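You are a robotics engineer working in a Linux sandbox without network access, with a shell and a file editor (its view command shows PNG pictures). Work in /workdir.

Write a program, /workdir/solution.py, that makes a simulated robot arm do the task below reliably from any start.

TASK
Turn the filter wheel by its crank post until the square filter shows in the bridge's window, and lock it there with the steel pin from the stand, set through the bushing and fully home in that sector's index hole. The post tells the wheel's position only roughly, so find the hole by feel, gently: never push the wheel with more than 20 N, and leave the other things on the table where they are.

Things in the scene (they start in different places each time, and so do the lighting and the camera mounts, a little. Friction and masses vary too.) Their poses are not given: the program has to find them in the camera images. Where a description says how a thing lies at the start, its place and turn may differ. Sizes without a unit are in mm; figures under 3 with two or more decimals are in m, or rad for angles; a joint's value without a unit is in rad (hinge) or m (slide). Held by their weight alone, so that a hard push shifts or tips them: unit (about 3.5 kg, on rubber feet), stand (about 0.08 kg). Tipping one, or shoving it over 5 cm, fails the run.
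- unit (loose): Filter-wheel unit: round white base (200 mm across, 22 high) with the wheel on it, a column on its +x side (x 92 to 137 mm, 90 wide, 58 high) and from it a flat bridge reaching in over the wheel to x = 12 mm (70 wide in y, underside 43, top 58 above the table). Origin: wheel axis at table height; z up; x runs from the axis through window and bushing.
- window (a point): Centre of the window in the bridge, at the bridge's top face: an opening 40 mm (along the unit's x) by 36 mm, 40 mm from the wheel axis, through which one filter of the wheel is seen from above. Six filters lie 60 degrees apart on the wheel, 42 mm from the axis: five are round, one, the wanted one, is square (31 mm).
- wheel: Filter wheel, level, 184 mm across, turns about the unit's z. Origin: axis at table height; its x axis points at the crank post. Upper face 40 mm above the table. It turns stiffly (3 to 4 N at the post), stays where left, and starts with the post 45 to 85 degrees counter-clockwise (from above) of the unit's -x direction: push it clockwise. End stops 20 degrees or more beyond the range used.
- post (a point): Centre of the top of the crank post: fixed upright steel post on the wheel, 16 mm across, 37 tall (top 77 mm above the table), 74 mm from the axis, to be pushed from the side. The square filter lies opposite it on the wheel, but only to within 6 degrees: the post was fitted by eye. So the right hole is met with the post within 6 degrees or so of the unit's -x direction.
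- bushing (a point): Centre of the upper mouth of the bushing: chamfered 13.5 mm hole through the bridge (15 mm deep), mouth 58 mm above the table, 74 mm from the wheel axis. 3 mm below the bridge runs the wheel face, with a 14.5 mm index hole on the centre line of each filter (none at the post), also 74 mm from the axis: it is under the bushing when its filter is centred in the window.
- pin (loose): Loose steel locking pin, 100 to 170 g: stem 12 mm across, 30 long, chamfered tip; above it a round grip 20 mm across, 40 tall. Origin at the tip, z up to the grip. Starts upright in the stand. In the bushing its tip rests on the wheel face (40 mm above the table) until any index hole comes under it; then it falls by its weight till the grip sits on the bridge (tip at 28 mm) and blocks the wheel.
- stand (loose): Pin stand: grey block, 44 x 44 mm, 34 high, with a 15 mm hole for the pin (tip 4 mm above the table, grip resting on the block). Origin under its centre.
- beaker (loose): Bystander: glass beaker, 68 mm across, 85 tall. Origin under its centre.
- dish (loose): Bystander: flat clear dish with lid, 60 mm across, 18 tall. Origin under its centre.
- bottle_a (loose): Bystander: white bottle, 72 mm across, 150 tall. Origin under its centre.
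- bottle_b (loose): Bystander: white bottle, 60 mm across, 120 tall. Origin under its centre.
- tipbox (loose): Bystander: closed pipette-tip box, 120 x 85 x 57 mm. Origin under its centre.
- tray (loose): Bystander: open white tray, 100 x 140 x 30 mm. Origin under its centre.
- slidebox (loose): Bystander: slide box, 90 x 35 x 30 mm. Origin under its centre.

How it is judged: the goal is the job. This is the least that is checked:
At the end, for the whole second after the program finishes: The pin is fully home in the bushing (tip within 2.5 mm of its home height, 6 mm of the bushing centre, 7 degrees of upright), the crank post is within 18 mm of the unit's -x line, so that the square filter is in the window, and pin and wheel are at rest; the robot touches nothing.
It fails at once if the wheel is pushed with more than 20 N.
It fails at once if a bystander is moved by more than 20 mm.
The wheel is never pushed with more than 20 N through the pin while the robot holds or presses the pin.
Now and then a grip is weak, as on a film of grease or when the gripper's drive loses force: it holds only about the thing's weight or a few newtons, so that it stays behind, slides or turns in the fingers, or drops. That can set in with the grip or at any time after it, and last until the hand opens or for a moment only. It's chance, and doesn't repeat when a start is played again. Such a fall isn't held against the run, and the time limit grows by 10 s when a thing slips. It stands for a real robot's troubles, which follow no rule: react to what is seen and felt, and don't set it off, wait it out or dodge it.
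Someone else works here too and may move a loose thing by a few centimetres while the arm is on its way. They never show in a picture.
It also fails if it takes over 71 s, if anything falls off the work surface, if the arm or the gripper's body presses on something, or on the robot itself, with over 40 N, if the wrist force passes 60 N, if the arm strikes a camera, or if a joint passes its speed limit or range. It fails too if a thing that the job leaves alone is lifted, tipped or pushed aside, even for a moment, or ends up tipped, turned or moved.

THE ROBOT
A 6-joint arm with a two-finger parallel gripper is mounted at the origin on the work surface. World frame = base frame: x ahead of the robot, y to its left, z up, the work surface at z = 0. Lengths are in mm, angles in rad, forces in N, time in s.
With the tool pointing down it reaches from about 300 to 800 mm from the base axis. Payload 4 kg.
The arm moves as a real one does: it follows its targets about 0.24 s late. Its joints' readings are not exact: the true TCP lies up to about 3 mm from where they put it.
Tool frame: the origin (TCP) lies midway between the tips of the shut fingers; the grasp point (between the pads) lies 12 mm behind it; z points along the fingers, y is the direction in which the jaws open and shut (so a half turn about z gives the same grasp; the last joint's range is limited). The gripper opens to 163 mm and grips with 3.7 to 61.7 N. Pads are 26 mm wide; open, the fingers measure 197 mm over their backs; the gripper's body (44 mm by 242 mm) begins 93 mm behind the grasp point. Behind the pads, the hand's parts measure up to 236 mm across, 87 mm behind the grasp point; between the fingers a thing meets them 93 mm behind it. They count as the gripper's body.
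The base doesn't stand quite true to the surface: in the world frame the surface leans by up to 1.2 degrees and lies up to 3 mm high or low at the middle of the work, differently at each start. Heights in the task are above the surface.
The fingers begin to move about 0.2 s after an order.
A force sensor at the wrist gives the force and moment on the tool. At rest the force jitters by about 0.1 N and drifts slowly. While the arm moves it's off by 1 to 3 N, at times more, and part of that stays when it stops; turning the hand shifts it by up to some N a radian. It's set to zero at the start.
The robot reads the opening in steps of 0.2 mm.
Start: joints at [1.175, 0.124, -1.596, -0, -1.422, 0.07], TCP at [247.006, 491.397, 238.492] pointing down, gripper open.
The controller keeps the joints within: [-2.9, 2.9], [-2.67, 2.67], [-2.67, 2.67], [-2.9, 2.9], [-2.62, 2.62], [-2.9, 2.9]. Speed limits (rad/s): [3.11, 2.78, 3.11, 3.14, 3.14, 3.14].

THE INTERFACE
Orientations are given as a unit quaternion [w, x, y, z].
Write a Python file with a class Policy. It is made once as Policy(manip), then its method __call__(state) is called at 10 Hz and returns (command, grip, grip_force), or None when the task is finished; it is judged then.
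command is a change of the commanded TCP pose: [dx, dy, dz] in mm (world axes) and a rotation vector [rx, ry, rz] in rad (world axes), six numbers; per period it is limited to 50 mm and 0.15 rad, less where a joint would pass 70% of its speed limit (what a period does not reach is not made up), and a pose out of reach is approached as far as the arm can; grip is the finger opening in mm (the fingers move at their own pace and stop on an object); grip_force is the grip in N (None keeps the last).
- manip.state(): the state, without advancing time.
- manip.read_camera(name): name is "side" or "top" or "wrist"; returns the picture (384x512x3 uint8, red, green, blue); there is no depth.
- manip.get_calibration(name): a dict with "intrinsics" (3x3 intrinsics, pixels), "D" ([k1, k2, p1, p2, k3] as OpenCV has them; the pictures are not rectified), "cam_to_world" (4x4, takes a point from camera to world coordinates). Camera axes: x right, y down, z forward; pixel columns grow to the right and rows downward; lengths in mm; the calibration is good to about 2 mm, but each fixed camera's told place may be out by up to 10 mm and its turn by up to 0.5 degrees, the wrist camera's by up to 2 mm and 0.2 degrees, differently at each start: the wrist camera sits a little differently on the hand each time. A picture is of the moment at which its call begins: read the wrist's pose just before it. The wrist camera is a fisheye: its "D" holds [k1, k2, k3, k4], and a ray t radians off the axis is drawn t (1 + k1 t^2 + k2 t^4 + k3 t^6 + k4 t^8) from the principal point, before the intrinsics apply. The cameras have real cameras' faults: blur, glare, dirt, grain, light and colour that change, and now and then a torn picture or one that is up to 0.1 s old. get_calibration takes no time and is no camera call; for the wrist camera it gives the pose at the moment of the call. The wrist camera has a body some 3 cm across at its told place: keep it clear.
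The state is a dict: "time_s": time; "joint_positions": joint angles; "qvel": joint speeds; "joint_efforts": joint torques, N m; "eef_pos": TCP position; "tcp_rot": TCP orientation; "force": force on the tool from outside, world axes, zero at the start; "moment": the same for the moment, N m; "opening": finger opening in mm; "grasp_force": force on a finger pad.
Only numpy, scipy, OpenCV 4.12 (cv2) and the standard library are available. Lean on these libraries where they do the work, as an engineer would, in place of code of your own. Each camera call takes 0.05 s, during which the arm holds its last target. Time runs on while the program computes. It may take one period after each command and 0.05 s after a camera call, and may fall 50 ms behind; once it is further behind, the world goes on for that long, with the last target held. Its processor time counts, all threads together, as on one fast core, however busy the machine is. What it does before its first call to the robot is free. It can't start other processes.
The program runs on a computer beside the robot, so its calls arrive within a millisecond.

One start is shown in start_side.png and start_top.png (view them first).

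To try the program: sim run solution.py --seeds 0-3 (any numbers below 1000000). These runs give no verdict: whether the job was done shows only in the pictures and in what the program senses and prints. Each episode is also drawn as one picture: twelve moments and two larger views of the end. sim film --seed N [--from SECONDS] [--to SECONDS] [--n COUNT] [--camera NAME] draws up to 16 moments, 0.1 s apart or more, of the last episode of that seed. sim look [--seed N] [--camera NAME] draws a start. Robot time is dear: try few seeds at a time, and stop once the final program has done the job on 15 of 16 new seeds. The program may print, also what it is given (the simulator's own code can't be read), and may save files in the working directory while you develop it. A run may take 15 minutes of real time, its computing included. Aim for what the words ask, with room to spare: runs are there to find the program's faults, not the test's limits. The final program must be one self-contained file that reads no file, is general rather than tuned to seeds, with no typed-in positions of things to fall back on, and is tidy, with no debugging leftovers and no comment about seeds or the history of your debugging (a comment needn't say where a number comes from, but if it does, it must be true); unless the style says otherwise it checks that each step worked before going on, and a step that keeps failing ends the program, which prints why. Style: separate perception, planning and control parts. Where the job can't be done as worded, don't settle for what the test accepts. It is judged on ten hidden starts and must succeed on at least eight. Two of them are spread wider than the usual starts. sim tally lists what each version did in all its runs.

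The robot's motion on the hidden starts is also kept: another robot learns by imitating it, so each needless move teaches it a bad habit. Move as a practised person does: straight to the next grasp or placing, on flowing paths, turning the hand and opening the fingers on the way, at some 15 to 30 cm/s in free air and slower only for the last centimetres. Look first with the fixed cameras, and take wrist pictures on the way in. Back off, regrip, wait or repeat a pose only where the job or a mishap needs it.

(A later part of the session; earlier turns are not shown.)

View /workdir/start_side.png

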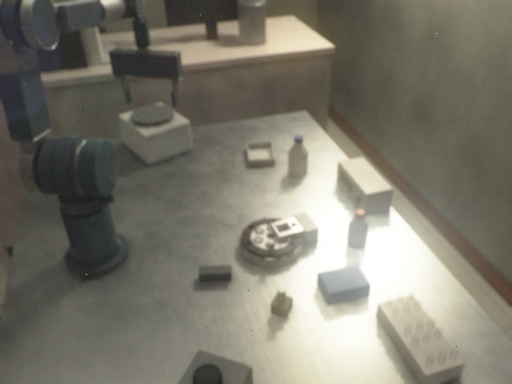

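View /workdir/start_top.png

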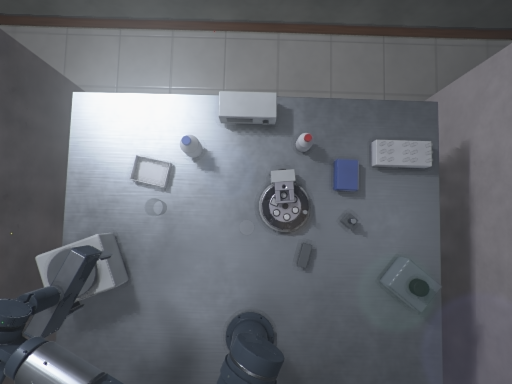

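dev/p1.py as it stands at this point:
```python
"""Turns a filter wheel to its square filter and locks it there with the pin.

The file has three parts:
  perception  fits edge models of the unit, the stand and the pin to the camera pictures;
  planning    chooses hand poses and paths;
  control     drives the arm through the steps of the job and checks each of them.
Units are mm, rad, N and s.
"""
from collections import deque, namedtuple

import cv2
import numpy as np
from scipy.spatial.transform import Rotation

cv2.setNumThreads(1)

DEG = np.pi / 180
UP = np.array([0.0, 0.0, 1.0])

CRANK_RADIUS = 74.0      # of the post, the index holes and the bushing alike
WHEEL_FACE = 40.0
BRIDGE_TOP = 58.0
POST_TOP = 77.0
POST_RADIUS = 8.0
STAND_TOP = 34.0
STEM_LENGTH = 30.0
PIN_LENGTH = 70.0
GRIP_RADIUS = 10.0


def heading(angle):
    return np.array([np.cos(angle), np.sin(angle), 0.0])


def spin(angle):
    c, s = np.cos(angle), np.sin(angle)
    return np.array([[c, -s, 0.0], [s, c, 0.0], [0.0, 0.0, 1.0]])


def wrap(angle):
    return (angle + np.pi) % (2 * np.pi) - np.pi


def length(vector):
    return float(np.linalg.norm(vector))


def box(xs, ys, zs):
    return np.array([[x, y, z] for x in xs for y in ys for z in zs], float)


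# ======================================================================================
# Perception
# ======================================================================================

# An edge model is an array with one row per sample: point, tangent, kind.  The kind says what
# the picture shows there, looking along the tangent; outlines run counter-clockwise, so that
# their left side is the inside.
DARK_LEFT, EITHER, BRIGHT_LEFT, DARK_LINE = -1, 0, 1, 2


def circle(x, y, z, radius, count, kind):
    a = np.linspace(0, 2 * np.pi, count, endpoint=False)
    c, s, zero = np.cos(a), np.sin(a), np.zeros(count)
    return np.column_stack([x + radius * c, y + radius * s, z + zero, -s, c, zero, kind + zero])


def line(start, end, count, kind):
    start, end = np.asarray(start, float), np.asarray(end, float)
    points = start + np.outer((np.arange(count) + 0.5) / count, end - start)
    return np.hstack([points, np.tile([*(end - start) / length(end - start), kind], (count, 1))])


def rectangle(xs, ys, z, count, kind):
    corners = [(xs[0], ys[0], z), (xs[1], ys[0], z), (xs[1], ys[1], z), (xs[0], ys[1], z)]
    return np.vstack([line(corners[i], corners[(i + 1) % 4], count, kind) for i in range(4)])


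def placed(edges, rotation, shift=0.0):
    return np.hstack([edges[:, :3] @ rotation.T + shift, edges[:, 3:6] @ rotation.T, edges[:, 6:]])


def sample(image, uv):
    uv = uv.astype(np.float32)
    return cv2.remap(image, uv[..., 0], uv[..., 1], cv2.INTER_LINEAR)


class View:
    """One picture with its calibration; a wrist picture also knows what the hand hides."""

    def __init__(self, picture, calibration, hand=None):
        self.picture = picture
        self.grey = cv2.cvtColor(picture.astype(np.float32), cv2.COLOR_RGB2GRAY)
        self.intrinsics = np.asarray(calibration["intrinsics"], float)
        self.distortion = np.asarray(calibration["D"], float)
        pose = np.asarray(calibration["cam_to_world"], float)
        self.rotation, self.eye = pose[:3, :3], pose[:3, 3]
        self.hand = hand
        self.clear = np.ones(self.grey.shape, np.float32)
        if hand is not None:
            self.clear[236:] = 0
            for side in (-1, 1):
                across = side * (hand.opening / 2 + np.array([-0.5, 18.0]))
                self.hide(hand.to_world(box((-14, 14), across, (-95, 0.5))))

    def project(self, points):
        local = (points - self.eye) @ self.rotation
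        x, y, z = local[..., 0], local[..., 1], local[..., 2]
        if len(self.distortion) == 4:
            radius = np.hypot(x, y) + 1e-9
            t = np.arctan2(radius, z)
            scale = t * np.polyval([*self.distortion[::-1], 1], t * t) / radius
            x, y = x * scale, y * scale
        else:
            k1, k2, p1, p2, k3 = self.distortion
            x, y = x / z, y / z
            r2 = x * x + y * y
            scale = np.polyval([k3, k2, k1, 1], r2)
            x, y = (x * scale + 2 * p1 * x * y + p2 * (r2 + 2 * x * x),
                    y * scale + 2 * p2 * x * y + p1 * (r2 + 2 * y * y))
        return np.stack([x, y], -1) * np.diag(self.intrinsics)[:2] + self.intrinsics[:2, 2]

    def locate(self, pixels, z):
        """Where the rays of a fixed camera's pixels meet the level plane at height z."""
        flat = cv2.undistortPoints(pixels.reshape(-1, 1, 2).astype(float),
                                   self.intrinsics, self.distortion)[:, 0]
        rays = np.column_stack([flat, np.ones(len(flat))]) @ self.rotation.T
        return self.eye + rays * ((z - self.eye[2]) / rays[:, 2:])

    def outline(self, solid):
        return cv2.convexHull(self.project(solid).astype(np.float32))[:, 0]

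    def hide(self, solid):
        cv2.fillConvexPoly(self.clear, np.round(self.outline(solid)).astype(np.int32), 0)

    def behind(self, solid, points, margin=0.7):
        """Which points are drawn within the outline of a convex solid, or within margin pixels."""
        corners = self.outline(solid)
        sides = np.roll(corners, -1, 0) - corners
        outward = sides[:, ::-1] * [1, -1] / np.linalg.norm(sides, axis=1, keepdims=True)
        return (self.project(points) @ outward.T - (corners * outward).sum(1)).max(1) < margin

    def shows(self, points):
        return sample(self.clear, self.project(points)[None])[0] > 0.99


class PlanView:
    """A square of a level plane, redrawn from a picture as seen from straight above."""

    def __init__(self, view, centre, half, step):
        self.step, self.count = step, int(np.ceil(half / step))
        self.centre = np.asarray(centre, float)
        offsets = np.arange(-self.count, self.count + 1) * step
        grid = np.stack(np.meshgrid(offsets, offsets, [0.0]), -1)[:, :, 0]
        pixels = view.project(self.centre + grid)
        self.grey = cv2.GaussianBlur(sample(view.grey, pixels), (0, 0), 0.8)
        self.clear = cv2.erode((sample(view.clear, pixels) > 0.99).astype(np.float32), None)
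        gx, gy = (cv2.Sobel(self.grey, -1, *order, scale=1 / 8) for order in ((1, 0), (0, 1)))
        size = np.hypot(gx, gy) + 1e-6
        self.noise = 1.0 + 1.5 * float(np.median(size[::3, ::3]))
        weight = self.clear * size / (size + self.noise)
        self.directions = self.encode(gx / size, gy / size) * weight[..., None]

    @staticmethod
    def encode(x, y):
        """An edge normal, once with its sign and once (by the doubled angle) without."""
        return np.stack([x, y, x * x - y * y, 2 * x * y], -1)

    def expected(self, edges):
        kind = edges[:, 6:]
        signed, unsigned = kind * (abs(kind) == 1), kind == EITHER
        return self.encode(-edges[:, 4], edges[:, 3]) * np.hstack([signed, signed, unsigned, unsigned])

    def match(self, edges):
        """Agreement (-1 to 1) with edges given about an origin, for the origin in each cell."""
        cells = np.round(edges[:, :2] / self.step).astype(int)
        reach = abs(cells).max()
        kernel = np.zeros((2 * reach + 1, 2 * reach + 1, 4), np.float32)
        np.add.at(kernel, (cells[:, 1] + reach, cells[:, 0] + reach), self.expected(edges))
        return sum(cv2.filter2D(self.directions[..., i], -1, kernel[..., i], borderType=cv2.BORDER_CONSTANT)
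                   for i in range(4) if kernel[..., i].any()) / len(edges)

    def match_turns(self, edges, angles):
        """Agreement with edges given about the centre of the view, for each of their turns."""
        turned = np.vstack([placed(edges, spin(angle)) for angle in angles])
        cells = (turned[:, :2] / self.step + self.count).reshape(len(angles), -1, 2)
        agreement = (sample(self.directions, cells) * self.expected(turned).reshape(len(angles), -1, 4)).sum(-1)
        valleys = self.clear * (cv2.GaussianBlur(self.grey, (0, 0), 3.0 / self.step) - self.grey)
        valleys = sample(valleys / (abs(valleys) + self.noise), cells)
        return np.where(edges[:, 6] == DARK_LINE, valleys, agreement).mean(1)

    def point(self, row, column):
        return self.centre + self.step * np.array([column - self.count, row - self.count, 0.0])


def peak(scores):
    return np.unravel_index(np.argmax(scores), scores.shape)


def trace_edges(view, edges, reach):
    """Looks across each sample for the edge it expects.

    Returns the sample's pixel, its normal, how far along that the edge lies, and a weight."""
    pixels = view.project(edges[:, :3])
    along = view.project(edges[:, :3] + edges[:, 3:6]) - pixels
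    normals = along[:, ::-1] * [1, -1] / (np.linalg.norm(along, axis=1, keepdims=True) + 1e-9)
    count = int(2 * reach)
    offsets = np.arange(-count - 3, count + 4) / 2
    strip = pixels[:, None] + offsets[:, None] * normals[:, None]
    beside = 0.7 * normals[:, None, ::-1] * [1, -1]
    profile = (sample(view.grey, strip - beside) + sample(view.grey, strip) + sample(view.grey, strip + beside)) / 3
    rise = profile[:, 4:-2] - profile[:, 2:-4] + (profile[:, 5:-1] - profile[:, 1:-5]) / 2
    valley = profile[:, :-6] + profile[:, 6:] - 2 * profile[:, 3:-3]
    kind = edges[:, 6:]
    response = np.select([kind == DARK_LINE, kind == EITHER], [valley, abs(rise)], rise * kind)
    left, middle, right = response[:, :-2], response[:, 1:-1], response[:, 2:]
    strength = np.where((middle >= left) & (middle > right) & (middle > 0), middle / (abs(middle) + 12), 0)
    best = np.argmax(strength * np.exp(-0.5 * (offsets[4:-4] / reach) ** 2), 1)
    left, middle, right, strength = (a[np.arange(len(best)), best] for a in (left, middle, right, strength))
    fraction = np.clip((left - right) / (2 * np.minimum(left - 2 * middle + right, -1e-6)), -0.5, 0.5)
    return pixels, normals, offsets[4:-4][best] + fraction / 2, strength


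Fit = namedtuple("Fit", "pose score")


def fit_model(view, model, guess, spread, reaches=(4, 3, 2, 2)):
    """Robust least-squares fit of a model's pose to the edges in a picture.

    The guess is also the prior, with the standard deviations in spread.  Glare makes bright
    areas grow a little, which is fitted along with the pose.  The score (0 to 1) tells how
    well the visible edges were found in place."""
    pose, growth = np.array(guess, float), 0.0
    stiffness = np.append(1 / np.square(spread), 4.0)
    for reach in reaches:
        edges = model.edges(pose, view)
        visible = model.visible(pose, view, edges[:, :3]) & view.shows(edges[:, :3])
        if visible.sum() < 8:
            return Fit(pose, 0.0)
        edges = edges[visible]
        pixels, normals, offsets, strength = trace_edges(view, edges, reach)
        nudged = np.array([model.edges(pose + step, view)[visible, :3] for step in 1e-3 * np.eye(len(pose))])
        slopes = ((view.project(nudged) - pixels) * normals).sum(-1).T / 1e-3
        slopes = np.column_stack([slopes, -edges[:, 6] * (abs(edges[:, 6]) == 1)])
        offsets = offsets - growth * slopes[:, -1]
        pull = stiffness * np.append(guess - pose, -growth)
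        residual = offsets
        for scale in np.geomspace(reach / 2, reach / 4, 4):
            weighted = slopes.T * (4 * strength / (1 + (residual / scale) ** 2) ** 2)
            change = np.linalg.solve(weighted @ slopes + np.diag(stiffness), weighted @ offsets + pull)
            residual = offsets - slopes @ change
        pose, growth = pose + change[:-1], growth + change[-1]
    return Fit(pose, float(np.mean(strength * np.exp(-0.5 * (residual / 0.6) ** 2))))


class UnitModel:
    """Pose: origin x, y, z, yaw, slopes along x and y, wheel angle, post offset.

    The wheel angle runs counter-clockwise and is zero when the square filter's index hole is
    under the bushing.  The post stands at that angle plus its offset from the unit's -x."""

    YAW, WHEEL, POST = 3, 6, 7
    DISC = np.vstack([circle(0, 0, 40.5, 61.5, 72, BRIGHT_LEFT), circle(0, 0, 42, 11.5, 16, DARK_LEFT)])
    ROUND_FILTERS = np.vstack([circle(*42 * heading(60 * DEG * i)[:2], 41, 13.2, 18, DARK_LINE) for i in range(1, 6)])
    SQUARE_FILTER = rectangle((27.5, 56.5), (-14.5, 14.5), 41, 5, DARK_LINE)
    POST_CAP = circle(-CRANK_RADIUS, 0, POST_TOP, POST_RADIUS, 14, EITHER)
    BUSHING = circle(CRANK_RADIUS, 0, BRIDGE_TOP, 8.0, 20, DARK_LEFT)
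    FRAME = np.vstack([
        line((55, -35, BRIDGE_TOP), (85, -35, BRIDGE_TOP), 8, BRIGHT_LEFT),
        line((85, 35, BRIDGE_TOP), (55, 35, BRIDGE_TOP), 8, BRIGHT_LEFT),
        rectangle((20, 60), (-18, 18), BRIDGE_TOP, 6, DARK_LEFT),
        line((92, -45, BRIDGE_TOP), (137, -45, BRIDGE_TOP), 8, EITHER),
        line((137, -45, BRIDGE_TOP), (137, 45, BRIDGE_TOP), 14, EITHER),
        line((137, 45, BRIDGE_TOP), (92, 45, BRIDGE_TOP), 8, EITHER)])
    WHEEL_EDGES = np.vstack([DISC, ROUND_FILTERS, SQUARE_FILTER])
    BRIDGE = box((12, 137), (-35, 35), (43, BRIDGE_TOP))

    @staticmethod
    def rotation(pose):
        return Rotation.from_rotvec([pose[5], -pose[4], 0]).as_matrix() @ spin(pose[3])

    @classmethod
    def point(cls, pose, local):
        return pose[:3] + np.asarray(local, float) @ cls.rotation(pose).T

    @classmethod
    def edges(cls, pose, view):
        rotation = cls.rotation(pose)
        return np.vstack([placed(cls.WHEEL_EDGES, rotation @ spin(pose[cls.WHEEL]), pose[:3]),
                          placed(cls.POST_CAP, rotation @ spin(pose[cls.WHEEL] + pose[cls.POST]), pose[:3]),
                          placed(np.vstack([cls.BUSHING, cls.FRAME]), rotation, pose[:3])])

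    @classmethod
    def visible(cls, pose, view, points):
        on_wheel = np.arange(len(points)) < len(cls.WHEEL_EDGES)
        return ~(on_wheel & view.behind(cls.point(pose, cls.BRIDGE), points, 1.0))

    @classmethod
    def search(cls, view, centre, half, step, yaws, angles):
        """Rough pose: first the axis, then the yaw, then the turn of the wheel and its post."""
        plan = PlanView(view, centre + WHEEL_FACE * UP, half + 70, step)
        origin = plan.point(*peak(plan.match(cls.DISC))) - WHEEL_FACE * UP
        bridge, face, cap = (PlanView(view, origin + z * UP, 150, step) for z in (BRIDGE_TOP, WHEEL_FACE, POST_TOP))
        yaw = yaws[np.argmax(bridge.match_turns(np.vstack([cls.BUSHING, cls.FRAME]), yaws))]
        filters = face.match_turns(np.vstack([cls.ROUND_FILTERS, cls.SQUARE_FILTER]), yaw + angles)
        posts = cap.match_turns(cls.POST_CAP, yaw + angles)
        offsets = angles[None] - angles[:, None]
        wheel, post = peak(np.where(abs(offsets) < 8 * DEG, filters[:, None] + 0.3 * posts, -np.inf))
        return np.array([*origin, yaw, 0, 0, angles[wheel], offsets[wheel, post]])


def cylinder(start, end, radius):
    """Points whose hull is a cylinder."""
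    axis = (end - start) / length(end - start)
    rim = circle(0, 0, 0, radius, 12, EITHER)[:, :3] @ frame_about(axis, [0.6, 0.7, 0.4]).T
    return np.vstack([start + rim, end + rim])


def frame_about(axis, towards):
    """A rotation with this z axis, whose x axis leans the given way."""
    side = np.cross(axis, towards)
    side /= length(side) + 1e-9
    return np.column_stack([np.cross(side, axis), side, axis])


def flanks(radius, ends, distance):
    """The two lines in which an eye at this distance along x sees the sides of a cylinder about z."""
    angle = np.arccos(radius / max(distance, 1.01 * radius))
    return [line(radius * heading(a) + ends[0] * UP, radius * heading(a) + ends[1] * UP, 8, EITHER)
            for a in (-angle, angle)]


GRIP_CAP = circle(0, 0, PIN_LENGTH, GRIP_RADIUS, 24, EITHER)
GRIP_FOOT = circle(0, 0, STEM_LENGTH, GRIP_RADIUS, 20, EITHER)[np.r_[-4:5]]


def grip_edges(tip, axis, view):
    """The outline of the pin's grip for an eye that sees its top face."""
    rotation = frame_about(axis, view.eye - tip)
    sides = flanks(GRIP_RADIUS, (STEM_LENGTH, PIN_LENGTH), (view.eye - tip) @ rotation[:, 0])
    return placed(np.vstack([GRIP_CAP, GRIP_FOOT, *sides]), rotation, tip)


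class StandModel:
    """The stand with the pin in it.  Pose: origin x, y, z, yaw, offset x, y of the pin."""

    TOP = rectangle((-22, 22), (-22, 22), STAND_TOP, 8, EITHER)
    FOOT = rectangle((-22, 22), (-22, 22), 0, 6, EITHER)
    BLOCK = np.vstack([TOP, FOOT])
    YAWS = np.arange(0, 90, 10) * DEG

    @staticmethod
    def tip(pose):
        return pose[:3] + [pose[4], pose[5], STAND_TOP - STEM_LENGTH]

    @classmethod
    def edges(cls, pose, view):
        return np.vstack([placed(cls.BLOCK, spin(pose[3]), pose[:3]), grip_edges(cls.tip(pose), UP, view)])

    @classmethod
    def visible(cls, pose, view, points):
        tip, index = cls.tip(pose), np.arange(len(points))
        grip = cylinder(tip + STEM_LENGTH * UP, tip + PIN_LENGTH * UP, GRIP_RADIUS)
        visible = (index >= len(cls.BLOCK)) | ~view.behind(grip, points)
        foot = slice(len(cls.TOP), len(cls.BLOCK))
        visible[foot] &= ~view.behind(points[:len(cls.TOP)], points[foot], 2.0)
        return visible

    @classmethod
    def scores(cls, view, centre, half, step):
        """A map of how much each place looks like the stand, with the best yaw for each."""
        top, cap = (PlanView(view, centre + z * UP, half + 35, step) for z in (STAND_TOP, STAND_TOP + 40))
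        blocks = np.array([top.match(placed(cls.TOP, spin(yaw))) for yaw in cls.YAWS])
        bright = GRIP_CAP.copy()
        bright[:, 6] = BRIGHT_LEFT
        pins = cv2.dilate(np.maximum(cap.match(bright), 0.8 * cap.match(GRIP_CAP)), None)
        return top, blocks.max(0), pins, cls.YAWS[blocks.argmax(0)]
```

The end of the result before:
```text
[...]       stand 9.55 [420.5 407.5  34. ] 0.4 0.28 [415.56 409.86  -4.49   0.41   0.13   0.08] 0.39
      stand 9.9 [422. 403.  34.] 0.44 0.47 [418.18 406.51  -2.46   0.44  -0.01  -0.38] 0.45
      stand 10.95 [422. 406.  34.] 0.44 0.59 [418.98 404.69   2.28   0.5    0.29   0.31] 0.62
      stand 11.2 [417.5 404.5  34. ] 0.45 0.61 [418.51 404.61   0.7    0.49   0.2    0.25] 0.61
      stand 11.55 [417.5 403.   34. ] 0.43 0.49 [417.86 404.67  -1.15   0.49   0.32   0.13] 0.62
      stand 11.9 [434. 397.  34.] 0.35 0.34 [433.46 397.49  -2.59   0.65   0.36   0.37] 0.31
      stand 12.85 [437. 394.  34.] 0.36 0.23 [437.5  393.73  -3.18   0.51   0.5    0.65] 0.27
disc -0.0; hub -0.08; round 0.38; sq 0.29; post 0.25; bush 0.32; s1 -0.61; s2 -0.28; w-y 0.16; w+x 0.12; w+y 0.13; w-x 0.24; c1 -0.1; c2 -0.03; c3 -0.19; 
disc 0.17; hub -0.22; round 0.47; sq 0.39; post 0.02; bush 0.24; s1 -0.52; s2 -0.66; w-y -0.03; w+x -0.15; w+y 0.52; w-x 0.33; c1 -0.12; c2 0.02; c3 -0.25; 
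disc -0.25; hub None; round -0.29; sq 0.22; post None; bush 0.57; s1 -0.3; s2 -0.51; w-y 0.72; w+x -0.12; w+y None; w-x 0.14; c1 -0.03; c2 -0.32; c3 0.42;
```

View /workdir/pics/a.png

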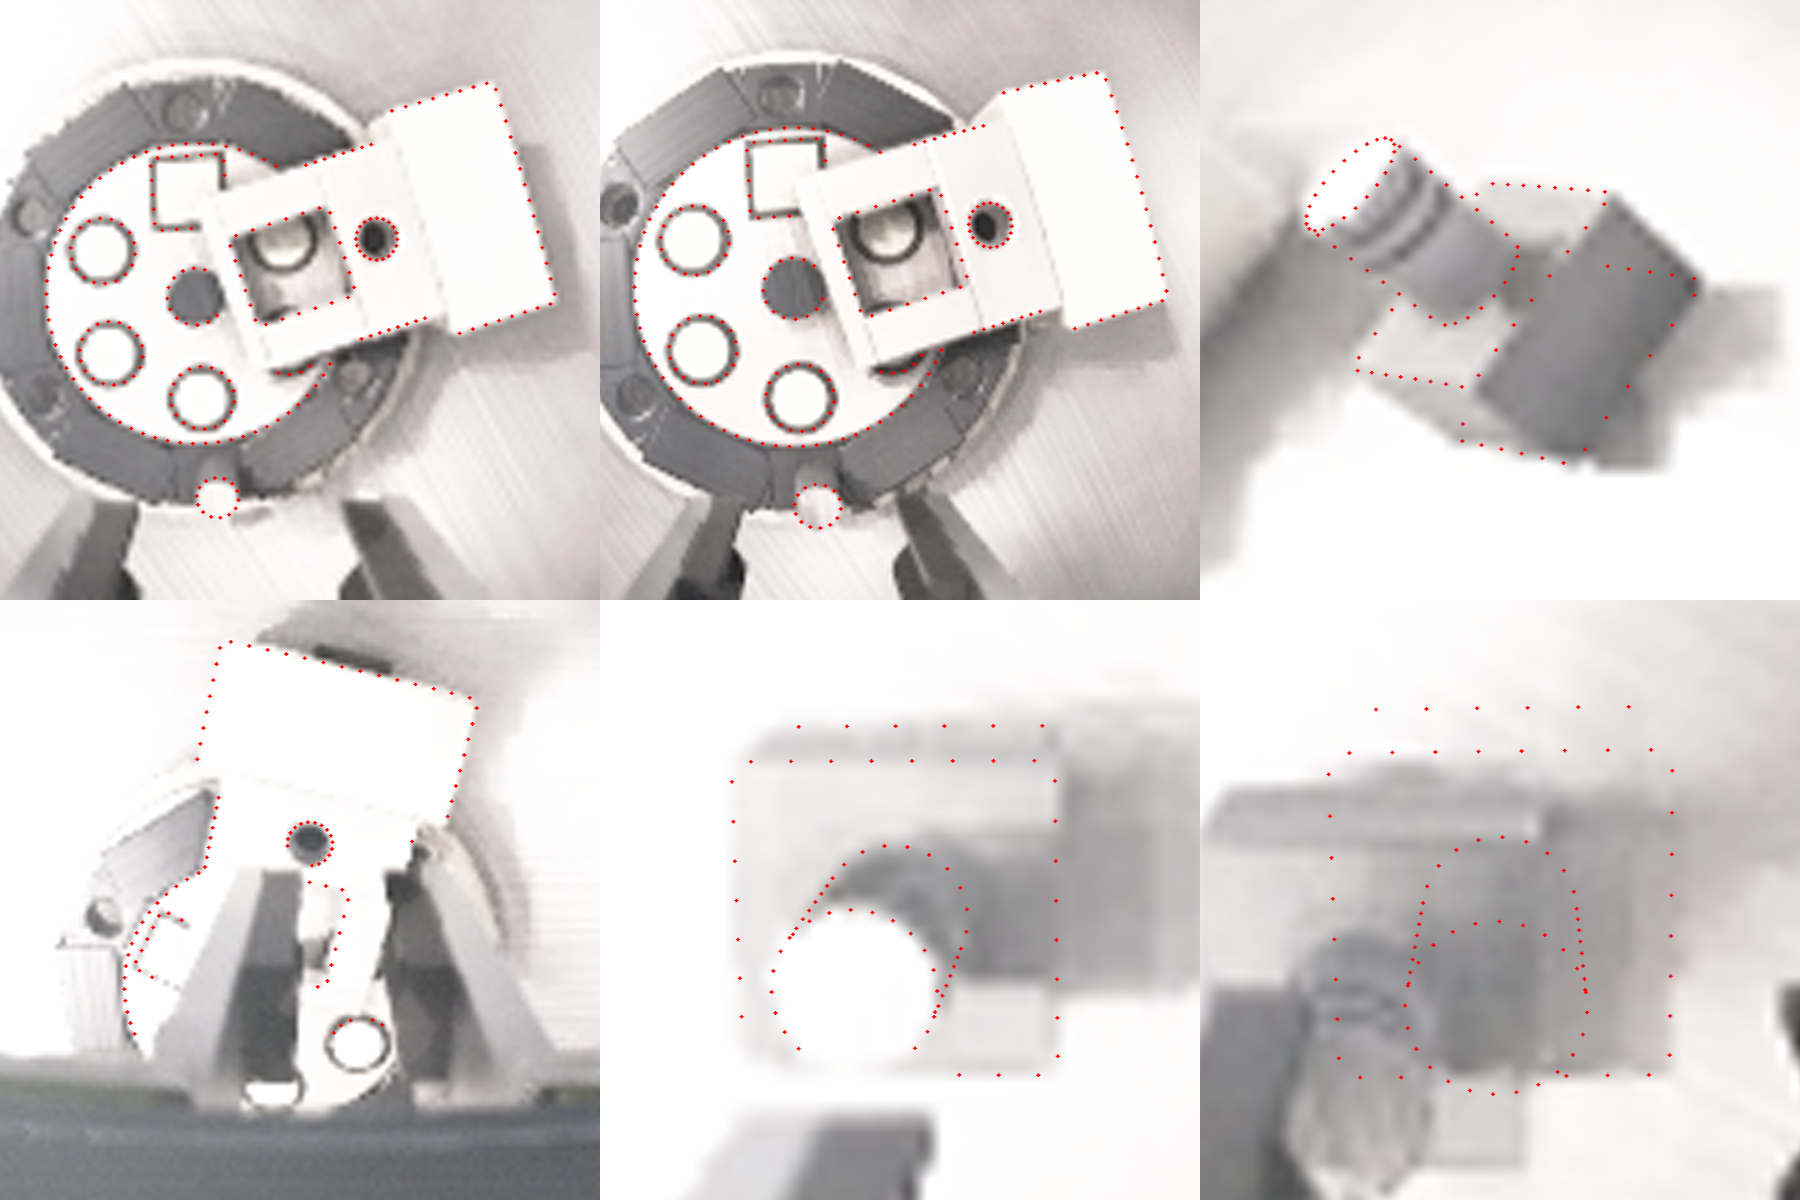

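```bash
cd /workdir; python3 - <<'E'
s=open('dev/p1.py').read()
s=s.replace("from collections import deque, namedtuple","import copy\nfrom collections import namedtuple")
s=s.replace('''            for side in (-1, 1):
                across = side * (hand.opening / 2 + np.array([-0.5, 18.0]))
                self.hide(hand.to_world(box((-14, 14), across, (-95, 0.5))))
''','''            for side in (-1, 1):
                across = side * (hand.opening / 2 + np.array([0.0, 17.0]))
                self.hide(hand.to_world(box((-13, 13), across, (-95, 0))))
''')
s=s.replace('''    def behind(self, solid''','''    def without(self, *solids):
        view = copy.copy(self)
        view.clear = self.clear.copy()
        for solid in solids:
            view.hide(solid)
        return view

    def behind(self, solid''')
s=s.replace('"pose score"','"pose covariance score"').replace("Fit(pose, 0.0)","Fit(pose, np.diag(np.square(spread)), 0.0)")
s=s.replace('''            change = np.linalg.solve(weighted @ slopes + np.diag(stiffness), weighted @ offsets + pull)
''','''            covariance = np.linalg.inv(weighted @ slopes + np.diag(stiffness))
            change = covariance @ (weighted @ offsets + pull)
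''').replace("return Fit(pose, float(","return Fit(pose, covariance[:-1, :-1], float(").replace("(4 * strength / (1","(strength / (1")
s=s.replace("41, 13.2, 18","41, 12.7, 18").replace("(27.5, 56.5), (-14.5, 14.5)","(28, 56), (-14, 14)").replace("BRIDGE_TOP, 8.0, 20","BRIDGE_TOP, 7.6, 20")
s=s.replace('''    YAW, WHEEL, POST = 3, 6, 7
''','''    YAW, WHEEL, POST = 3, 6, 7
    LOOSE = np.array([10, 10, 6, 0.1, 0.012, 0.012, 0.1, 0.04])
    DRIFT = np.array([0.3, 0.3, 0.3, 0.001, 0.0005, 0.0005, 0.001, 0.001])
    FAIR, GOOD = 0.5, 0.65
''')
s=s.replace('''offsets[wheel, post]])
''','''offsets[wheel, post]])

    @classmethod
    def search_near(cls, view, pose):
        found = cls.search(view, pose[:3], 70, 2.0, pose[cls.YAW] + np.arange(-25, 25) * DEG,
                           pose[cls.WHEEL] + np.arange(-20, 20) * DEG)
        found[4:6] = pose[4:6]
        return found
''')
s=s.replace('''    YAWS = np.arange(0, 90, 10) * DEG
''','''    YAWS = np.arange(0, 90, 10) * DEG
    LOOSE = np.array([10, 10, 8, 0.2, 0.7, 0.7])
    DRIFT = np.array([0.3, 0.3, 0.3, 0.01, 0.1, 0.1])
    FAIR, GOOD = 0.42, 0.55
''')
s=s.replace('''        return top, blocks.max(0), pins, cls.YAWS[blocks.argmax(0)]
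''','''        table = cv2.medianBlur(top.grey.astype(np.uint8), 2 * int(64 / step) + 1)
        darkness = table - cv2.GaussianBlur(top.grey, (0, 0), 15 / step)
        scores = blocks.max(0) + 0.9 * pins + 0.3 * darkness / (abs(darkness) + 8)
        return top, scores, cls.YAWS[blocks.argmax(0)]

    @classmethod
    def search_near(cls, view, pose):
        plan, scores, yaws = cls.scores(view, pose[:3], 50, 2.0)
        best = peak(scores)
        return np.array([*(plan.point(*best) - STAND_TOP * UP), pose[3] + wrap(4 * (yaws[best] - pose[3])) / 4, 0, 0])
''')
s+='''

class Tracker:
    """Kalman filter over a model's fits to wrist pictures, which also follows a thing that is moved."""

    STALE = 0.04    # spread of a picture's age

    def __init__(self, model, pose):
        self.model, self.pose = model, np.array(pose, float)
        self.covariance = np.diag(np.square(model.LOOSE))
        self.stray = None       # the last fit, if it disagreed with the estimate
        self.sightings = 0      # fits in agreement since the thing was last out of sight
        self.seen_at = -np.inf

    def confirmed(self, time):
        return self.sightings >= 2 and self.stray is None and time - self.seen_at < 1.0

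    def doubt(self, index, spread):
        self.covariance[index, index] += spread ** 2

    def measure(self, view):
        fit = fit_model(view, self.model, self.pose, self.model.LOOSE)
        if fit.score < self.model.GOOD:
            other = fit_model(view, self.model, self.model.search_near(view, self.pose), self.model.LOOSE)
            if other.score > fit.score + 0.03:
                return other
        return fit

    def update(self, view):
        fit, hand = self.measure(view), view.hand
        if fit.score < self.model.FAIR:
            return
        if hand.time - self.seen_at > 1.5:
            self.sightings = 0
            self.covariance[:3, :3] += np.eye(3)
        self.covariance += np.diag(np.square(self.model.DRIFT))
        smear = np.zeros(len(self.pose))
        smear[:3] = self.STALE * (hand.velocity + np.cross(hand.turn_rate, self.pose[:3] - hand.position))
        smear[3] = self.STALE * hand.turn_rate[2]
        noise = fit.covariance + np.outer(smear, smear)
        noise[:3, :3] += np.eye(3) * (0.002 * length(view.eye - fit.pose[:3])) ** 2
        if not self.agree(fit.pose - self.pose, self.covariance + noise):
            if self.stray is None or not self.agree(fit.pose - self.stray.pose, self.stray.covariance + noise):
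                self.stray = Fit(fit.pose, noise, fit.score)
                return
            self.pose, self.covariance, self.sightings = self.stray.pose, self.stray.covariance, 1
        gain = self.covariance @ np.linalg.inv(self.covariance + noise)
        self.pose = self.pose + gain @ (fit.pose - self.pose)
        self.covariance = self.covariance - gain @ self.covariance
        self.stray, self.seen_at = None, hand.time
        self.sightings += 1

    @staticmethod
    def agree(difference, covariance):
        return difference[:3] @ np.linalg.solve(covariance[:3, :3] + np.eye(3), difference[:3]) < 16


Obstacle = namedtuple("Obstacle", "points radius height")


def find_coloured_things(view):
    """The bottles, by their caps, and the tip box: the tall things that may crowd the stand."""
    colour = cv2.GaussianBlur(view.picture.astype(np.float32), (0, 0), 1)
    red, green, blue = cv2.split(colour / np.median(colour[::4, ::4], (0, 1)))
    things = []
    for excess, height in ((blue - np.maximum(red, green), 150), (red - np.maximum(blue, green), 120)):
        marked = (excess / (red + green + blue + 0.3) > 0.06) & (view.clear > 0)
        for contour in cv2.findContours(marked.astype(np.uint8), cv2.RETR_EXTERNAL, cv2.CHAIN_APPROX_NONE)[0]:
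            area = cv2.contourArea(contour)
            if 12 < area < 130:
                things.append(Obstacle(view.locate(contour.mean(0), height) * [1, 1, 0], 0.24 * height, height))
            elif 130 <= area < 1500:
                things.append(Obstacle(view.locate(contour, 57) * [1, 1, 0], 0, 57))
    return things


def unit_solids(pose):
    return [UnitModel.point(pose, solid) for solid in
            (cylinder(0 * UP, WHEEL_FACE * UP, 104), box((80, 140), (-48, 48), (0, BRIDGE_TOP)))]


def within_reach(plan):
    offsets = np.arange(-plan.count, plan.count + 1) * plan.step
    x, y = np.meshgrid(plan.centre[0] + offsets, plan.centre[1] + offsets)
    return (abs(np.hypot(x, y) - 550) < 270) & (x > 200) & (plan.clear > 0)


def survey(view):
    """From the top camera: the unit's fit, the likeliest poses of the stand, and the obstacles."""
    middle = np.array([550.0, 0.0, 0.0])
    rough = UnitModel.search(view, middle, 320, 2.5, np.arange(-90, 90, 1.5) * DEG, np.arange(20, 110, 1.5) * DEG)
    unit = fit_model(view, UnitModel, rough, [5, 5, 0.5, 0.1, 0.001, 0.001, 0.1, 0.05], (2, 2))
    view = view.without(*unit_solids(unit.pose))
    obstacles = find_coloured_things(view)
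    view = view.without(*(cylinder(o.points[0], o.points[0] + o.height * UP, 30) for o in obstacles if o.radius))
    plan, scores, yaws = StandModel.scores(view, middle, 520, 2.5)
    scores[~within_reach(plan)] = -1
    stands = []
    for _ in range(3):
        row, column = peak(scores)
        stands.append(np.array([*(plan.point(row, column) - STAND_TOP * UP), yaws[row, column], 0, 0]))
        cv2.circle(scores, (int(column), int(row)), int(60 / plan.step), -1, -1)
    return unit, stands, obstacles
'''
open('dev/p1.py','w').write(s)
E
cat > dev/p2.py <<'E'


# ======================================================================================
# Planning
# ======================================================================================

Pose = namedtuple("Pose", "position rotation")

POST_GAP = 40.0         # opening with which the fingers straddle the post
PUSH_HEIGHT = 56.0      # of the fingertips at the post
PIN_GAP = 48.0          # opening with which the fingers come down around the pin
PIN_OVERLAP = 28.0      # length of the pin's grip between the pads
CLOCKWISE, COUNTER_CLOCKWISE = -1, 1


def pointing_down(yaw):
    return spin(yaw) @ np.diag([1.0, -1.0, -1.0])


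def raised(pose, height):
    return Pose(pose.position + height * UP, pose.rotation)


def pushing_pose(unit, angle, direction):
    """The hand astride the post, its trailing pad square against a post that stands at this angle."""
    lead = -direction * (POST_GAP / 2 - POST_RADIUS)
    local = spin(angle) @ [-CRANK_RADIUS, lead, PUSH_HEIGHT]
    return Pose(UnitModel.point(unit, local), pointing_down(unit[UnitModel.YAW] + angle))


def post_angle(unit):
    return unit[UnitModel.WHEEL] + unit[UnitModel.POST]


def bushing_mouth(unit):
    return UnitModel.point(unit, [CRANK_RADIUS, 0, BRIDGE_TOP])


def unit_obstacles(unit):
    column = UnitModel.point(unit, rectangle((92, 137), (-45, 45), 0, 8, EITHER)[:, :3])
    post = UnitModel.point(unit, -CRANK_RADIUS * heading(post_angle(unit)))
    return [Obstacle(column, 0, BRIDGE_TOP), Obstacle(post[None], POST_RADIUS, POST_TOP)]


def clearance(position, yaw, obstacles):
    """Least level gap from the open fingers, or the gripper's body, to what stands high enough to meet them."""
    gaps = [np.inf]
    for obstacle in obstacles:
        local = abs((obstacle.points - position) @ spin(yaw))[:, :2]
        for half_size, above in (((15, PIN_GAP / 2 + 17), 0), ((24, 121), 99)):
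            if obstacle.height > position[2] + above - 12:
                gaps.append(np.linalg.norm(np.maximum(local - half_size, 0), axis=1).min() - obstacle.radius)
    return min(gaps)


def grasp_yaw(position, preferred, obstacles):
    """The yaw nearest the preferred one that keeps the hand well clear of the obstacles."""
    turns = np.arange(-90, 91, 10) * DEG
    merits = [min(clearance(position, preferred + turn, obstacles), 35) - 4 * abs(turn) for turn in turns]
    return preferred + turns[np.argmax(merits)]


def arc(start, end, rise, summit, drop, bulge=0.0):
    """A path that leaves straight up by rise, arches near the summit height and ends with a straight drop."""
    t = np.linspace(0, 1, 25)[:, None]
    lifted, hover = start + rise * UP, end + drop * UP
    first, second = (np.append(point[:2], max(point[2], summit)) for point in (lifted, hover))
    middle = (first + second) / 2
    arch = np.vstack([((1 - t) ** 2 * a + 2 * t * (1 - t) * b + t ** 2 * c)[1:]
                      for a, b, c in ((lifted, first, middle), (middle, second, hover))])
    level = (end - start) * [1, 1, 0]
    share = (arch - start) @ level / (level @ level + 1e-9)
    arch += np.outer(4 * share * (1 - share) * bulge, np.cross(UP, level) / (length(level) + 1e-9))
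    return np.vstack([start + t[::3] * rise * UP, arch, hover - t[3::3] * drop * UP])


def detour(start, end, obstacles):
    """The least sideways bulge of an arc that passes the bottles at a safe distance."""
    bottles = np.array([o.points[0, :2] for o in obstacles if o.height > 100] + [(np.inf, np.inf)])

    def merit(bulge):
        gaps = np.linalg.norm(arc(start, end, 0, 0, 0, bulge)[:, None, :2] - bottles, axis=2)
        return min(gaps.min(), 105) - 0.05 * abs(bulge)

    return max(np.arange(-120, 121, 15), key=merit)


def speed_limits(path, top_speed, end_speed, acceleration):
    """Distance along a path at each point, and the speed that its bends and its end allow there."""
    steps = np.diff(path, axis=0)
    lengths = np.linalg.norm(steps, axis=1) + 1e-6
    distance = np.append(0, np.cumsum(lengths))
    bend = np.linalg.norm(np.diff(steps / lengths[:, None], axis=0), axis=1) / (lengths[1:] + lengths[:-1]) * 2
    bend[np.minimum(lengths[1:], lengths[:-1]) < 1e-3] = 0
    local = np.concatenate([[top_speed], np.sqrt(1.5 * acceleration / (bend + 1e-9)).clip(70, top_speed), [end_speed]])
    braking = np.minimum.accumulate((local ** 2 + 2 * acceleration * distance)[::-1])[::-1]
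    return distance, np.sqrt(np.maximum(braking - 2 * acceleration * distance, 0))


# ======================================================================================
# Control
# ======================================================================================

class StepFailed(Exception):
    pass


def rotation_between(start, end):
    return Rotation.from_matrix(end @ start.T).as_rotvec()


def limited(vector, size):
    return vector * min(1.0, size / (length(vector) + 1e-9))


class Hand:
    """The hand as the robot's sensors report it."""

    def __init__(self, state, before=None):
        self.time, self.opening = state["time_s"], state["opening"]
        self.position, self.force = np.array(state["eef_pos"]), np.array(state["force"])
        self.rotation = Rotation.from_quat(state["tcp_rot"], scalar_first=True).as_matrix()
        self.velocity = self.turn_rate = np.zeros(3)
        if before is not None and self.time > before.time:
            self.velocity = (self.position - before.position) / (self.time - before.time)
            self.turn_rate = rotation_between(before.rotation, self.rotation) / (self.time - before.time)

    def to_world(self, points):
        return self.position + np.asarray(points) @ self.rotation.T

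    def to_local(self, points):
        return (points - self.position) @ self.rotation


class Arm:
    """Motion primitives.  Each is a generator that yields one command per period."""

    TOP_SPEED, ACCELERATION, TURN_RATE = 270.0, 500.0, 0.9

    def __init__(self, manip):
        self.manip = manip
        self.hand = Hand(manip.state())
        self.target = Pose(self.hand.position, self.hand.rotation)
        self.opening, self.grip_force = self.hand.opening, 35.0
        self.speed = 0.0
        self.period = 0.1       # of the present cycle: each picture lengthens it

    def sense(self, state):
        self.hand, self.period = Hand(state, self.hand), 0.1

    def look(self):
        calibration = self.manip.get_calibration("wrist")
        self.period += 0.05
        return View(self.manip.read_camera("wrist"), calibration, self.hand)

    def look_from(self, name, count=3):
        """The median of a few pictures, which is free of tears and has less grain."""
        pictures = [self.manip.read_camera(name) for _ in range(count)]
        return View(np.median(pictures, 0), self.manip.get_calibration(name))

    def command(self, pose):
        shift = limited(pose.position - self.target.position, 48)
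        turn = limited(rotation_between(self.target.rotation, pose.rotation), 0.14)
        self.target = Pose(self.target.position + shift, Rotation.from_rotvec(turn).as_matrix() @ self.target.rotation)
        self.speed = length(shift) / self.period
        yield np.concatenate([shift, turn]), self.opening, self.grip_force

    def hold(self, seconds, watch=None):
        until = self.hand.time + seconds - 0.01
        while self.hand.time < until:
            if watch:
                watch()
            yield from self.command(self.target)

    def travel(self, goal, rise=0.0, summit=0.0, drop=0.0, bulge=0.0, end_speed=0.0, watch=None):
        """Follows an arc to goal(), which may shift on the way, and turns the hand meanwhile.

        watch(distance left) is called in each period, and ends the move by returning True."""
        start, end, place = self.target, goal().position, 0.0
        while True:
            path = arc(start.position, end, rise, summit, drop, bulge)
            turn = rotation_between(start.rotation, goal().rotation)
            distance, limits = speed_limits(path, self.TOP_SPEED, end_speed, self.ACCELERATION)
            indices = np.arange(len(path))
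            done = np.interp(place, indices, distance)
            if watch and watch(distance[-1] - done):
                return False
            turning = max(distance[-1] - rise - drop, 1.0)
            speed = min(self.speed + self.ACCELERATION * self.period,
                        np.interp(done + self.speed * self.period / 2, distance, limits))
            if rise < done + speed * self.period and done < rise + turning:
                speed = min(speed, self.TURN_RATE * turning / (1.3 * length(turn) + 1e-6))
            done = min(done + max(speed, min(15, turning)) * self.period, distance[-1])
            place = np.interp(done, distance, indices)
            share = np.clip((done - rise) / turning, 0, 1)
            share = 0.4 * share + 0.6 * share * share * (3 - 2 * share)
            yield from self.command(Pose(np.array([np.interp(done, distance, axis) for axis in path.T]),
                                         Rotation.from_rotvec(share * turn).as_matrix() @ start.rotation))
            if done >= distance[-1]:
                return True
            end = end + limited(goal().position - end, 15 + 0.1 * (distance[-1] - done))

    def approach(self, goal, top_speed, end_speed=0.0, watch=None):
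        """Goes straight to goal(), closing level gaps first.  watch() ends the move by returning True."""
        while not (watch and watch()):
            pose = goal()
            gap = pose.position - self.target.position
            speed = min(top_speed, self.speed + self.ACCELERATION * self.period,
                        np.sqrt(end_speed ** 2 + 0.5 * self.ACCELERATION * abs(gap[2])))
            step = limited(gap * [1, 1, 0], 40 * self.period) + limited(gap * UP, speed * self.period)
            yield from self.command(Pose(self.target.position + step, pose.rotation))
            if length(gap - step) < 0.1:
                return True
        return False


class Job:
    """The steps of the task."""

    SHORT_OF_HOLE = 8 * DEG     # the wheel waits here for the pin, with solid face under the bushing
    ATTEMPTS = 3

    def __init__(self, manip):
        self.arm = Arm(manip)
        self.unit = self.stand = None
        self.stands, self.obstacles = [], []
        self.pad_lag = 0.0      # by how much the wheel falls short of what the hand's angle promises

    def run(self):
        self.look_around()
        yield from self.straddle_post(rise=0.0)
        yield from self.turn_wheel()
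        yield from self.pick_pin()
        yield from self.insert_pin()
        yield from self.straddle_post(rise=35.0)
        yield from self.feel_for_hole()
        yield from self.arm.approach(lambda p=raised(self.arm.target, 60): p, 150)
        yield from self.arm.hold(0.5, self.watch_unit)

    def look_around(self):
        for _ in range(self.ATTEMPTS):
            unit, self.stands, self.obstacles = survey(self.arm.look_from("top"))
            if unit.score > 0.4:
                self.unit = Tracker(UnitModel, unit.pose)
                self.first_sight = unit.pose
                return
        raise StepFailed("the top camera does not show the filter-wheel unit")

    def watch_unit(self):
        self.unit.update(self.arm.look())

    def await_sighting(self, tracker, watch):
        for _ in range(8):
            if tracker.confirmed(self.arm.hand.time):
                return True
            watch()
            yield from self.arm.command(self.arm.target)
        return False

    def straddle_post(self, rise):
        arm = self.arm
        arm.opening = POST_GAP

        def goal():
            unit = self.unit.pose
            return pushing_pose(unit, post_angle(unit) + 9 * DEG, CLOCKWISE)

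        def watch(left):
            if left < 200:
                self.watch_unit()

        yield from arm.travel(lambda: raised(goal(), 50), rise=rise, summit=135, drop=5, end_speed=80, watch=watch)
        if not (yield from self.await_sighting(self.unit, self.watch_unit)):
            raise StepFailed("the wrist camera does not show the unit")
        yield from arm.approach(goal, 100, 20, self.watch_unit)
        self.angle = post_angle(self.unit.pose) + 9 * DEG

    def turn_wheel(self):
        arm, unit = self.arm, self.unit.pose.copy()
        end = self.SHORT_OF_HOLE + unit[UnitModel.POST]
        while self.angle > end + 1e-6:
            left = (self.angle - end) * CRANK_RADIUS
            speed = min(60, arm.speed + 15, np.sqrt(150 * left))
            self.angle -= min(speed * arm.period, left) / CRANK_RADIUS
            yield from arm.command(pushing_pose(unit, self.angle, CLOCKWISE))
        yield from arm.hold(0.3)
        self.unit.pose[UnitModel.WHEEL] = self.SHORT_OF_HOLE
        self.unit.doubt(UnitModel.WHEEL, 5 * DEG)
        yield from arm.hold(0.3, self.watch_unit)
        self.pad_lag = post_angle(self.unit.pose) - self.angle
        print("wheel", self.unit.pose[6:] / DEG, self.pad_lag / DEG)
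        yield from arm.command(pushing_pose(unit, self.angle + 3 * DEG, CLOCKWISE))

    def pick_pin(self):
        arm, unit = self.arm, self.unit.pose
        guess = self.stands[0].copy()
        guess[:3] += unit[:3] - self.first_sight[:3]
        self.stand = stand = Tracker(StandModel, guess)
        obstacles = self.obstacles + unit_obstacles(unit)

        def grasp_point():
            return StandModel.tip(stand.pose) + (PIN_LENGTH - PIN_OVERLAP) * UP

        rotation = pointing_down(grasp_yaw(grasp_point(), unit[UnitModel.YAW], obstacles))

        def goal():
            return Pose(grasp_point(), rotation)

        def watch_stand():
            stand.update(arm.look())

        def watch(left):
            if left < 260:
                arm.opening = PIN_GAP
                watch_stand()

        yield from arm.travel(lambda: raised(goal(), 55), rise=35, summit=140, drop=10, end_speed=70, watch=watch,
                              bulge=detour(arm.target.position, grasp_point(), self.obstacles))
        if not (yield from self.await_sighting(stand, watch_stand)):
            raise StepFailed("the wrist camera does not show the stand")
        yield from arm.approach(goal, 80, 10, watch_stand)
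        yield from arm.hold(0.2, watch_stand)
        arm.opening = 0
        yield from arm.hold(0.7, arm.look)
        self.tip = arm.hand.to_local(StandModel.tip(stand.pose)) * [1, 0, 1]
        print("tip", self.tip, arm.hand.opening)

    def insert_pin(self):
        arm = self.arm
        rotation = pointing_down(self.unit.pose[UnitModel.YAW])

        def goal(height):
            return Pose(bushing_mouth(self.unit.pose) + height * UP - rotation @ self.tip, rotation)

        def watch(left=0):
            view = arm.look()
            if left < 220:
                self.unit.update(view.without(arm.hand.to_world(cylinder(self.tip, self.tip - PIN_LENGTH * UP, 11))))

        yield from arm.travel(lambda: goal(20), rise=45, summit=150, drop=5, end_speed=40, watch=watch,
                              bulge=detour(arm.target.position, goal(0).position, self.obstacles))
        if not (yield from self.await_sighting(self.unit, watch)):
            raise StepFailed("the wrist camera does not show the unit")
        yield from arm.approach(lambda: goal(4), 40, 10, watch)
        tare, bottom = arm.hand.force, goal(-13).position[2]
        for _ in range(50):
            force = arm.hand.force - tare
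            if arm.target.position[2] < bottom:
                break
            side = force * [1, 1, 0]
            step = limited(0.05 * (side - limited(side, 0.8)), 0.5) - UP * np.clip(1 - force[2] / 4, -0.5, 1)
            yield from arm.command(Pose(arm.target.position + step, rotation))
        else:
            raise StepFailed("stuck")
        yield from arm.hold(0.2, arm.look)
        arm.opening = POST_GAP
        yield from arm.hold(0.5, arm.look)

    def feel_for_hole(self):
        arm, unit = self.arm, self.unit.pose.copy()
        hole = unit[UnitModel.POST] - self.pad_lag
        tare = None
        while self.angle > hole - 8 * DEG:
            left = (self.angle - hole - 2 * DEG) * CRANK_RADIUS
            speed = np.clip(2.5 * left, 3, 25)
            arm.look()
            if tare is None and self.angle < post_angle(unit) + 3 * DEG:
                tare = arm.hand.force
            if tare is not None and (arm.hand.force - tare) @ arm.hand.rotation[:, 1] > 7.5:
                break
            self.angle -= speed * arm.period / CRANK_RADIUS
            yield from arm.command(pushing_pose(unit, self.angle, CLOCKWISE))
        print("stopped", (self.angle - hole) / DEG)
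        yield from arm.command(pushing_pose(unit, self.angle + 3 * DEG, CLOCKWISE))
        yield from arm.hold(0.3, arm.look)


class Policy:
    def __init__(self, manip):
        self.job = Job(manip)
        self.commands = self.job.run()

    def __call__(self, state):
        self.job.arm.sense(state)
        try:
            return next(self.commands, None)
        except StepFailed as failure:
            print(f"Giving up: {failure}.")
            return None
E
cat > dev/logger.py <<'E'


import pickle as _pk, os as _os
_P=Policy
class Policy(_P):
    def __init__(s,m):
        s.L={'ticks':[],'views':[],'fixed':[]}
        super().__init__(m)
        arm=s.job.arm;look=arm.look;lf=arm.look_from
        def l2():
            v=look();j=s.job
            s.L['views'].append(dict(im=v.picture,cal=s.cal(v),hand=dict(vars(v.hand)),phase=s.phase_now(),unit=j.unit.pose.copy() if j.unit else None,stand=j.stand.pose.copy() if j.stand else None));return v
        def l3(*a,**k):
            v=lf(*a,**k);s.L['fixed'].append(dict(im=v.picture.astype('u1'),cal=s.cal(v),t=arm.hand.time,name=a[0]));return v
        arm.look=l2;arm.look_from=l3
    def cal(s,v):
        T=np.eye(4);T[:3,:3]=v.rotation;T[:3,3]=v.eye
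        return dict(intrinsics=v.intrinsics,D=v.distortion,cam_to_world=T)
    def phase_now(s):
        import sys
        f=sys._getframe();n=[]
        while f:
            if f.f_code.co_flags&0x20:n.append(f.f_code.co_name)
            f=f.f_back
        return '/'.join(n[::-1][1:])
    def __call__(s,st):
        r=None
        try:
            r=super().__call__(st)
        finally:
            g=s.commands;n=[]
            while g is not None and hasattr(g,'gi_code'):n.append(g.gi_code.co_name);g=g.gi_yieldfrom
            j=s.job
            s.L['ticks'].append(dict(st=st,target=j.arm.target.position.copy(),phase='/'.join(n[1:-1]),unit=j.unit.pose.copy() if j.unit else None,stand=j.stand.pose.copy() if j.stand else None,grip=j.arm.opening))
            if r is None:
                k=0
                while True:
                    try: f=open(f'data/r{k}.pkl','xb');break
                    except FileExistsError:k+=1
                _pk.dump(s.L,f);f.close();print('log',k)
        return r
E
cat > dev/show.py <<'E'
import sys,pickle,numpy as np
np.set_printoptions(precision=1,suppress=True,linewidth=200,sign=' ',floatmode='fixed')
L=pickle.load(open(f'data/r{sys.argv[1]}.pkl','rb'));a,b=(map(float,sys.argv[2:4])) if len(sys.argv)>2 else (0,99)
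for t in L['ticks']:
    s=t['st']
    if a<=s['time_s']<=b:
        x=t['stand'][:3] if 'pick' in t['phase'] and t['stand'] is not None else np.r_[t['unit'][:3],np.degrees(t['unit'][[3,6,7]])]
        print(f"{s['time_s']:5.2f}",t['phase'][-26:],t['target'],s['eef_pos'],s['force'],f"{s['opening']:.1f} {s['grasp_force']:.0f}",x)
E
cat dev/p1.py dev/p2.py > solution.py; cat solution.py dev/logger.py > dev/logged.py; sim run dev/logged.py --seeds 0; python3 dev/show.py 0
```

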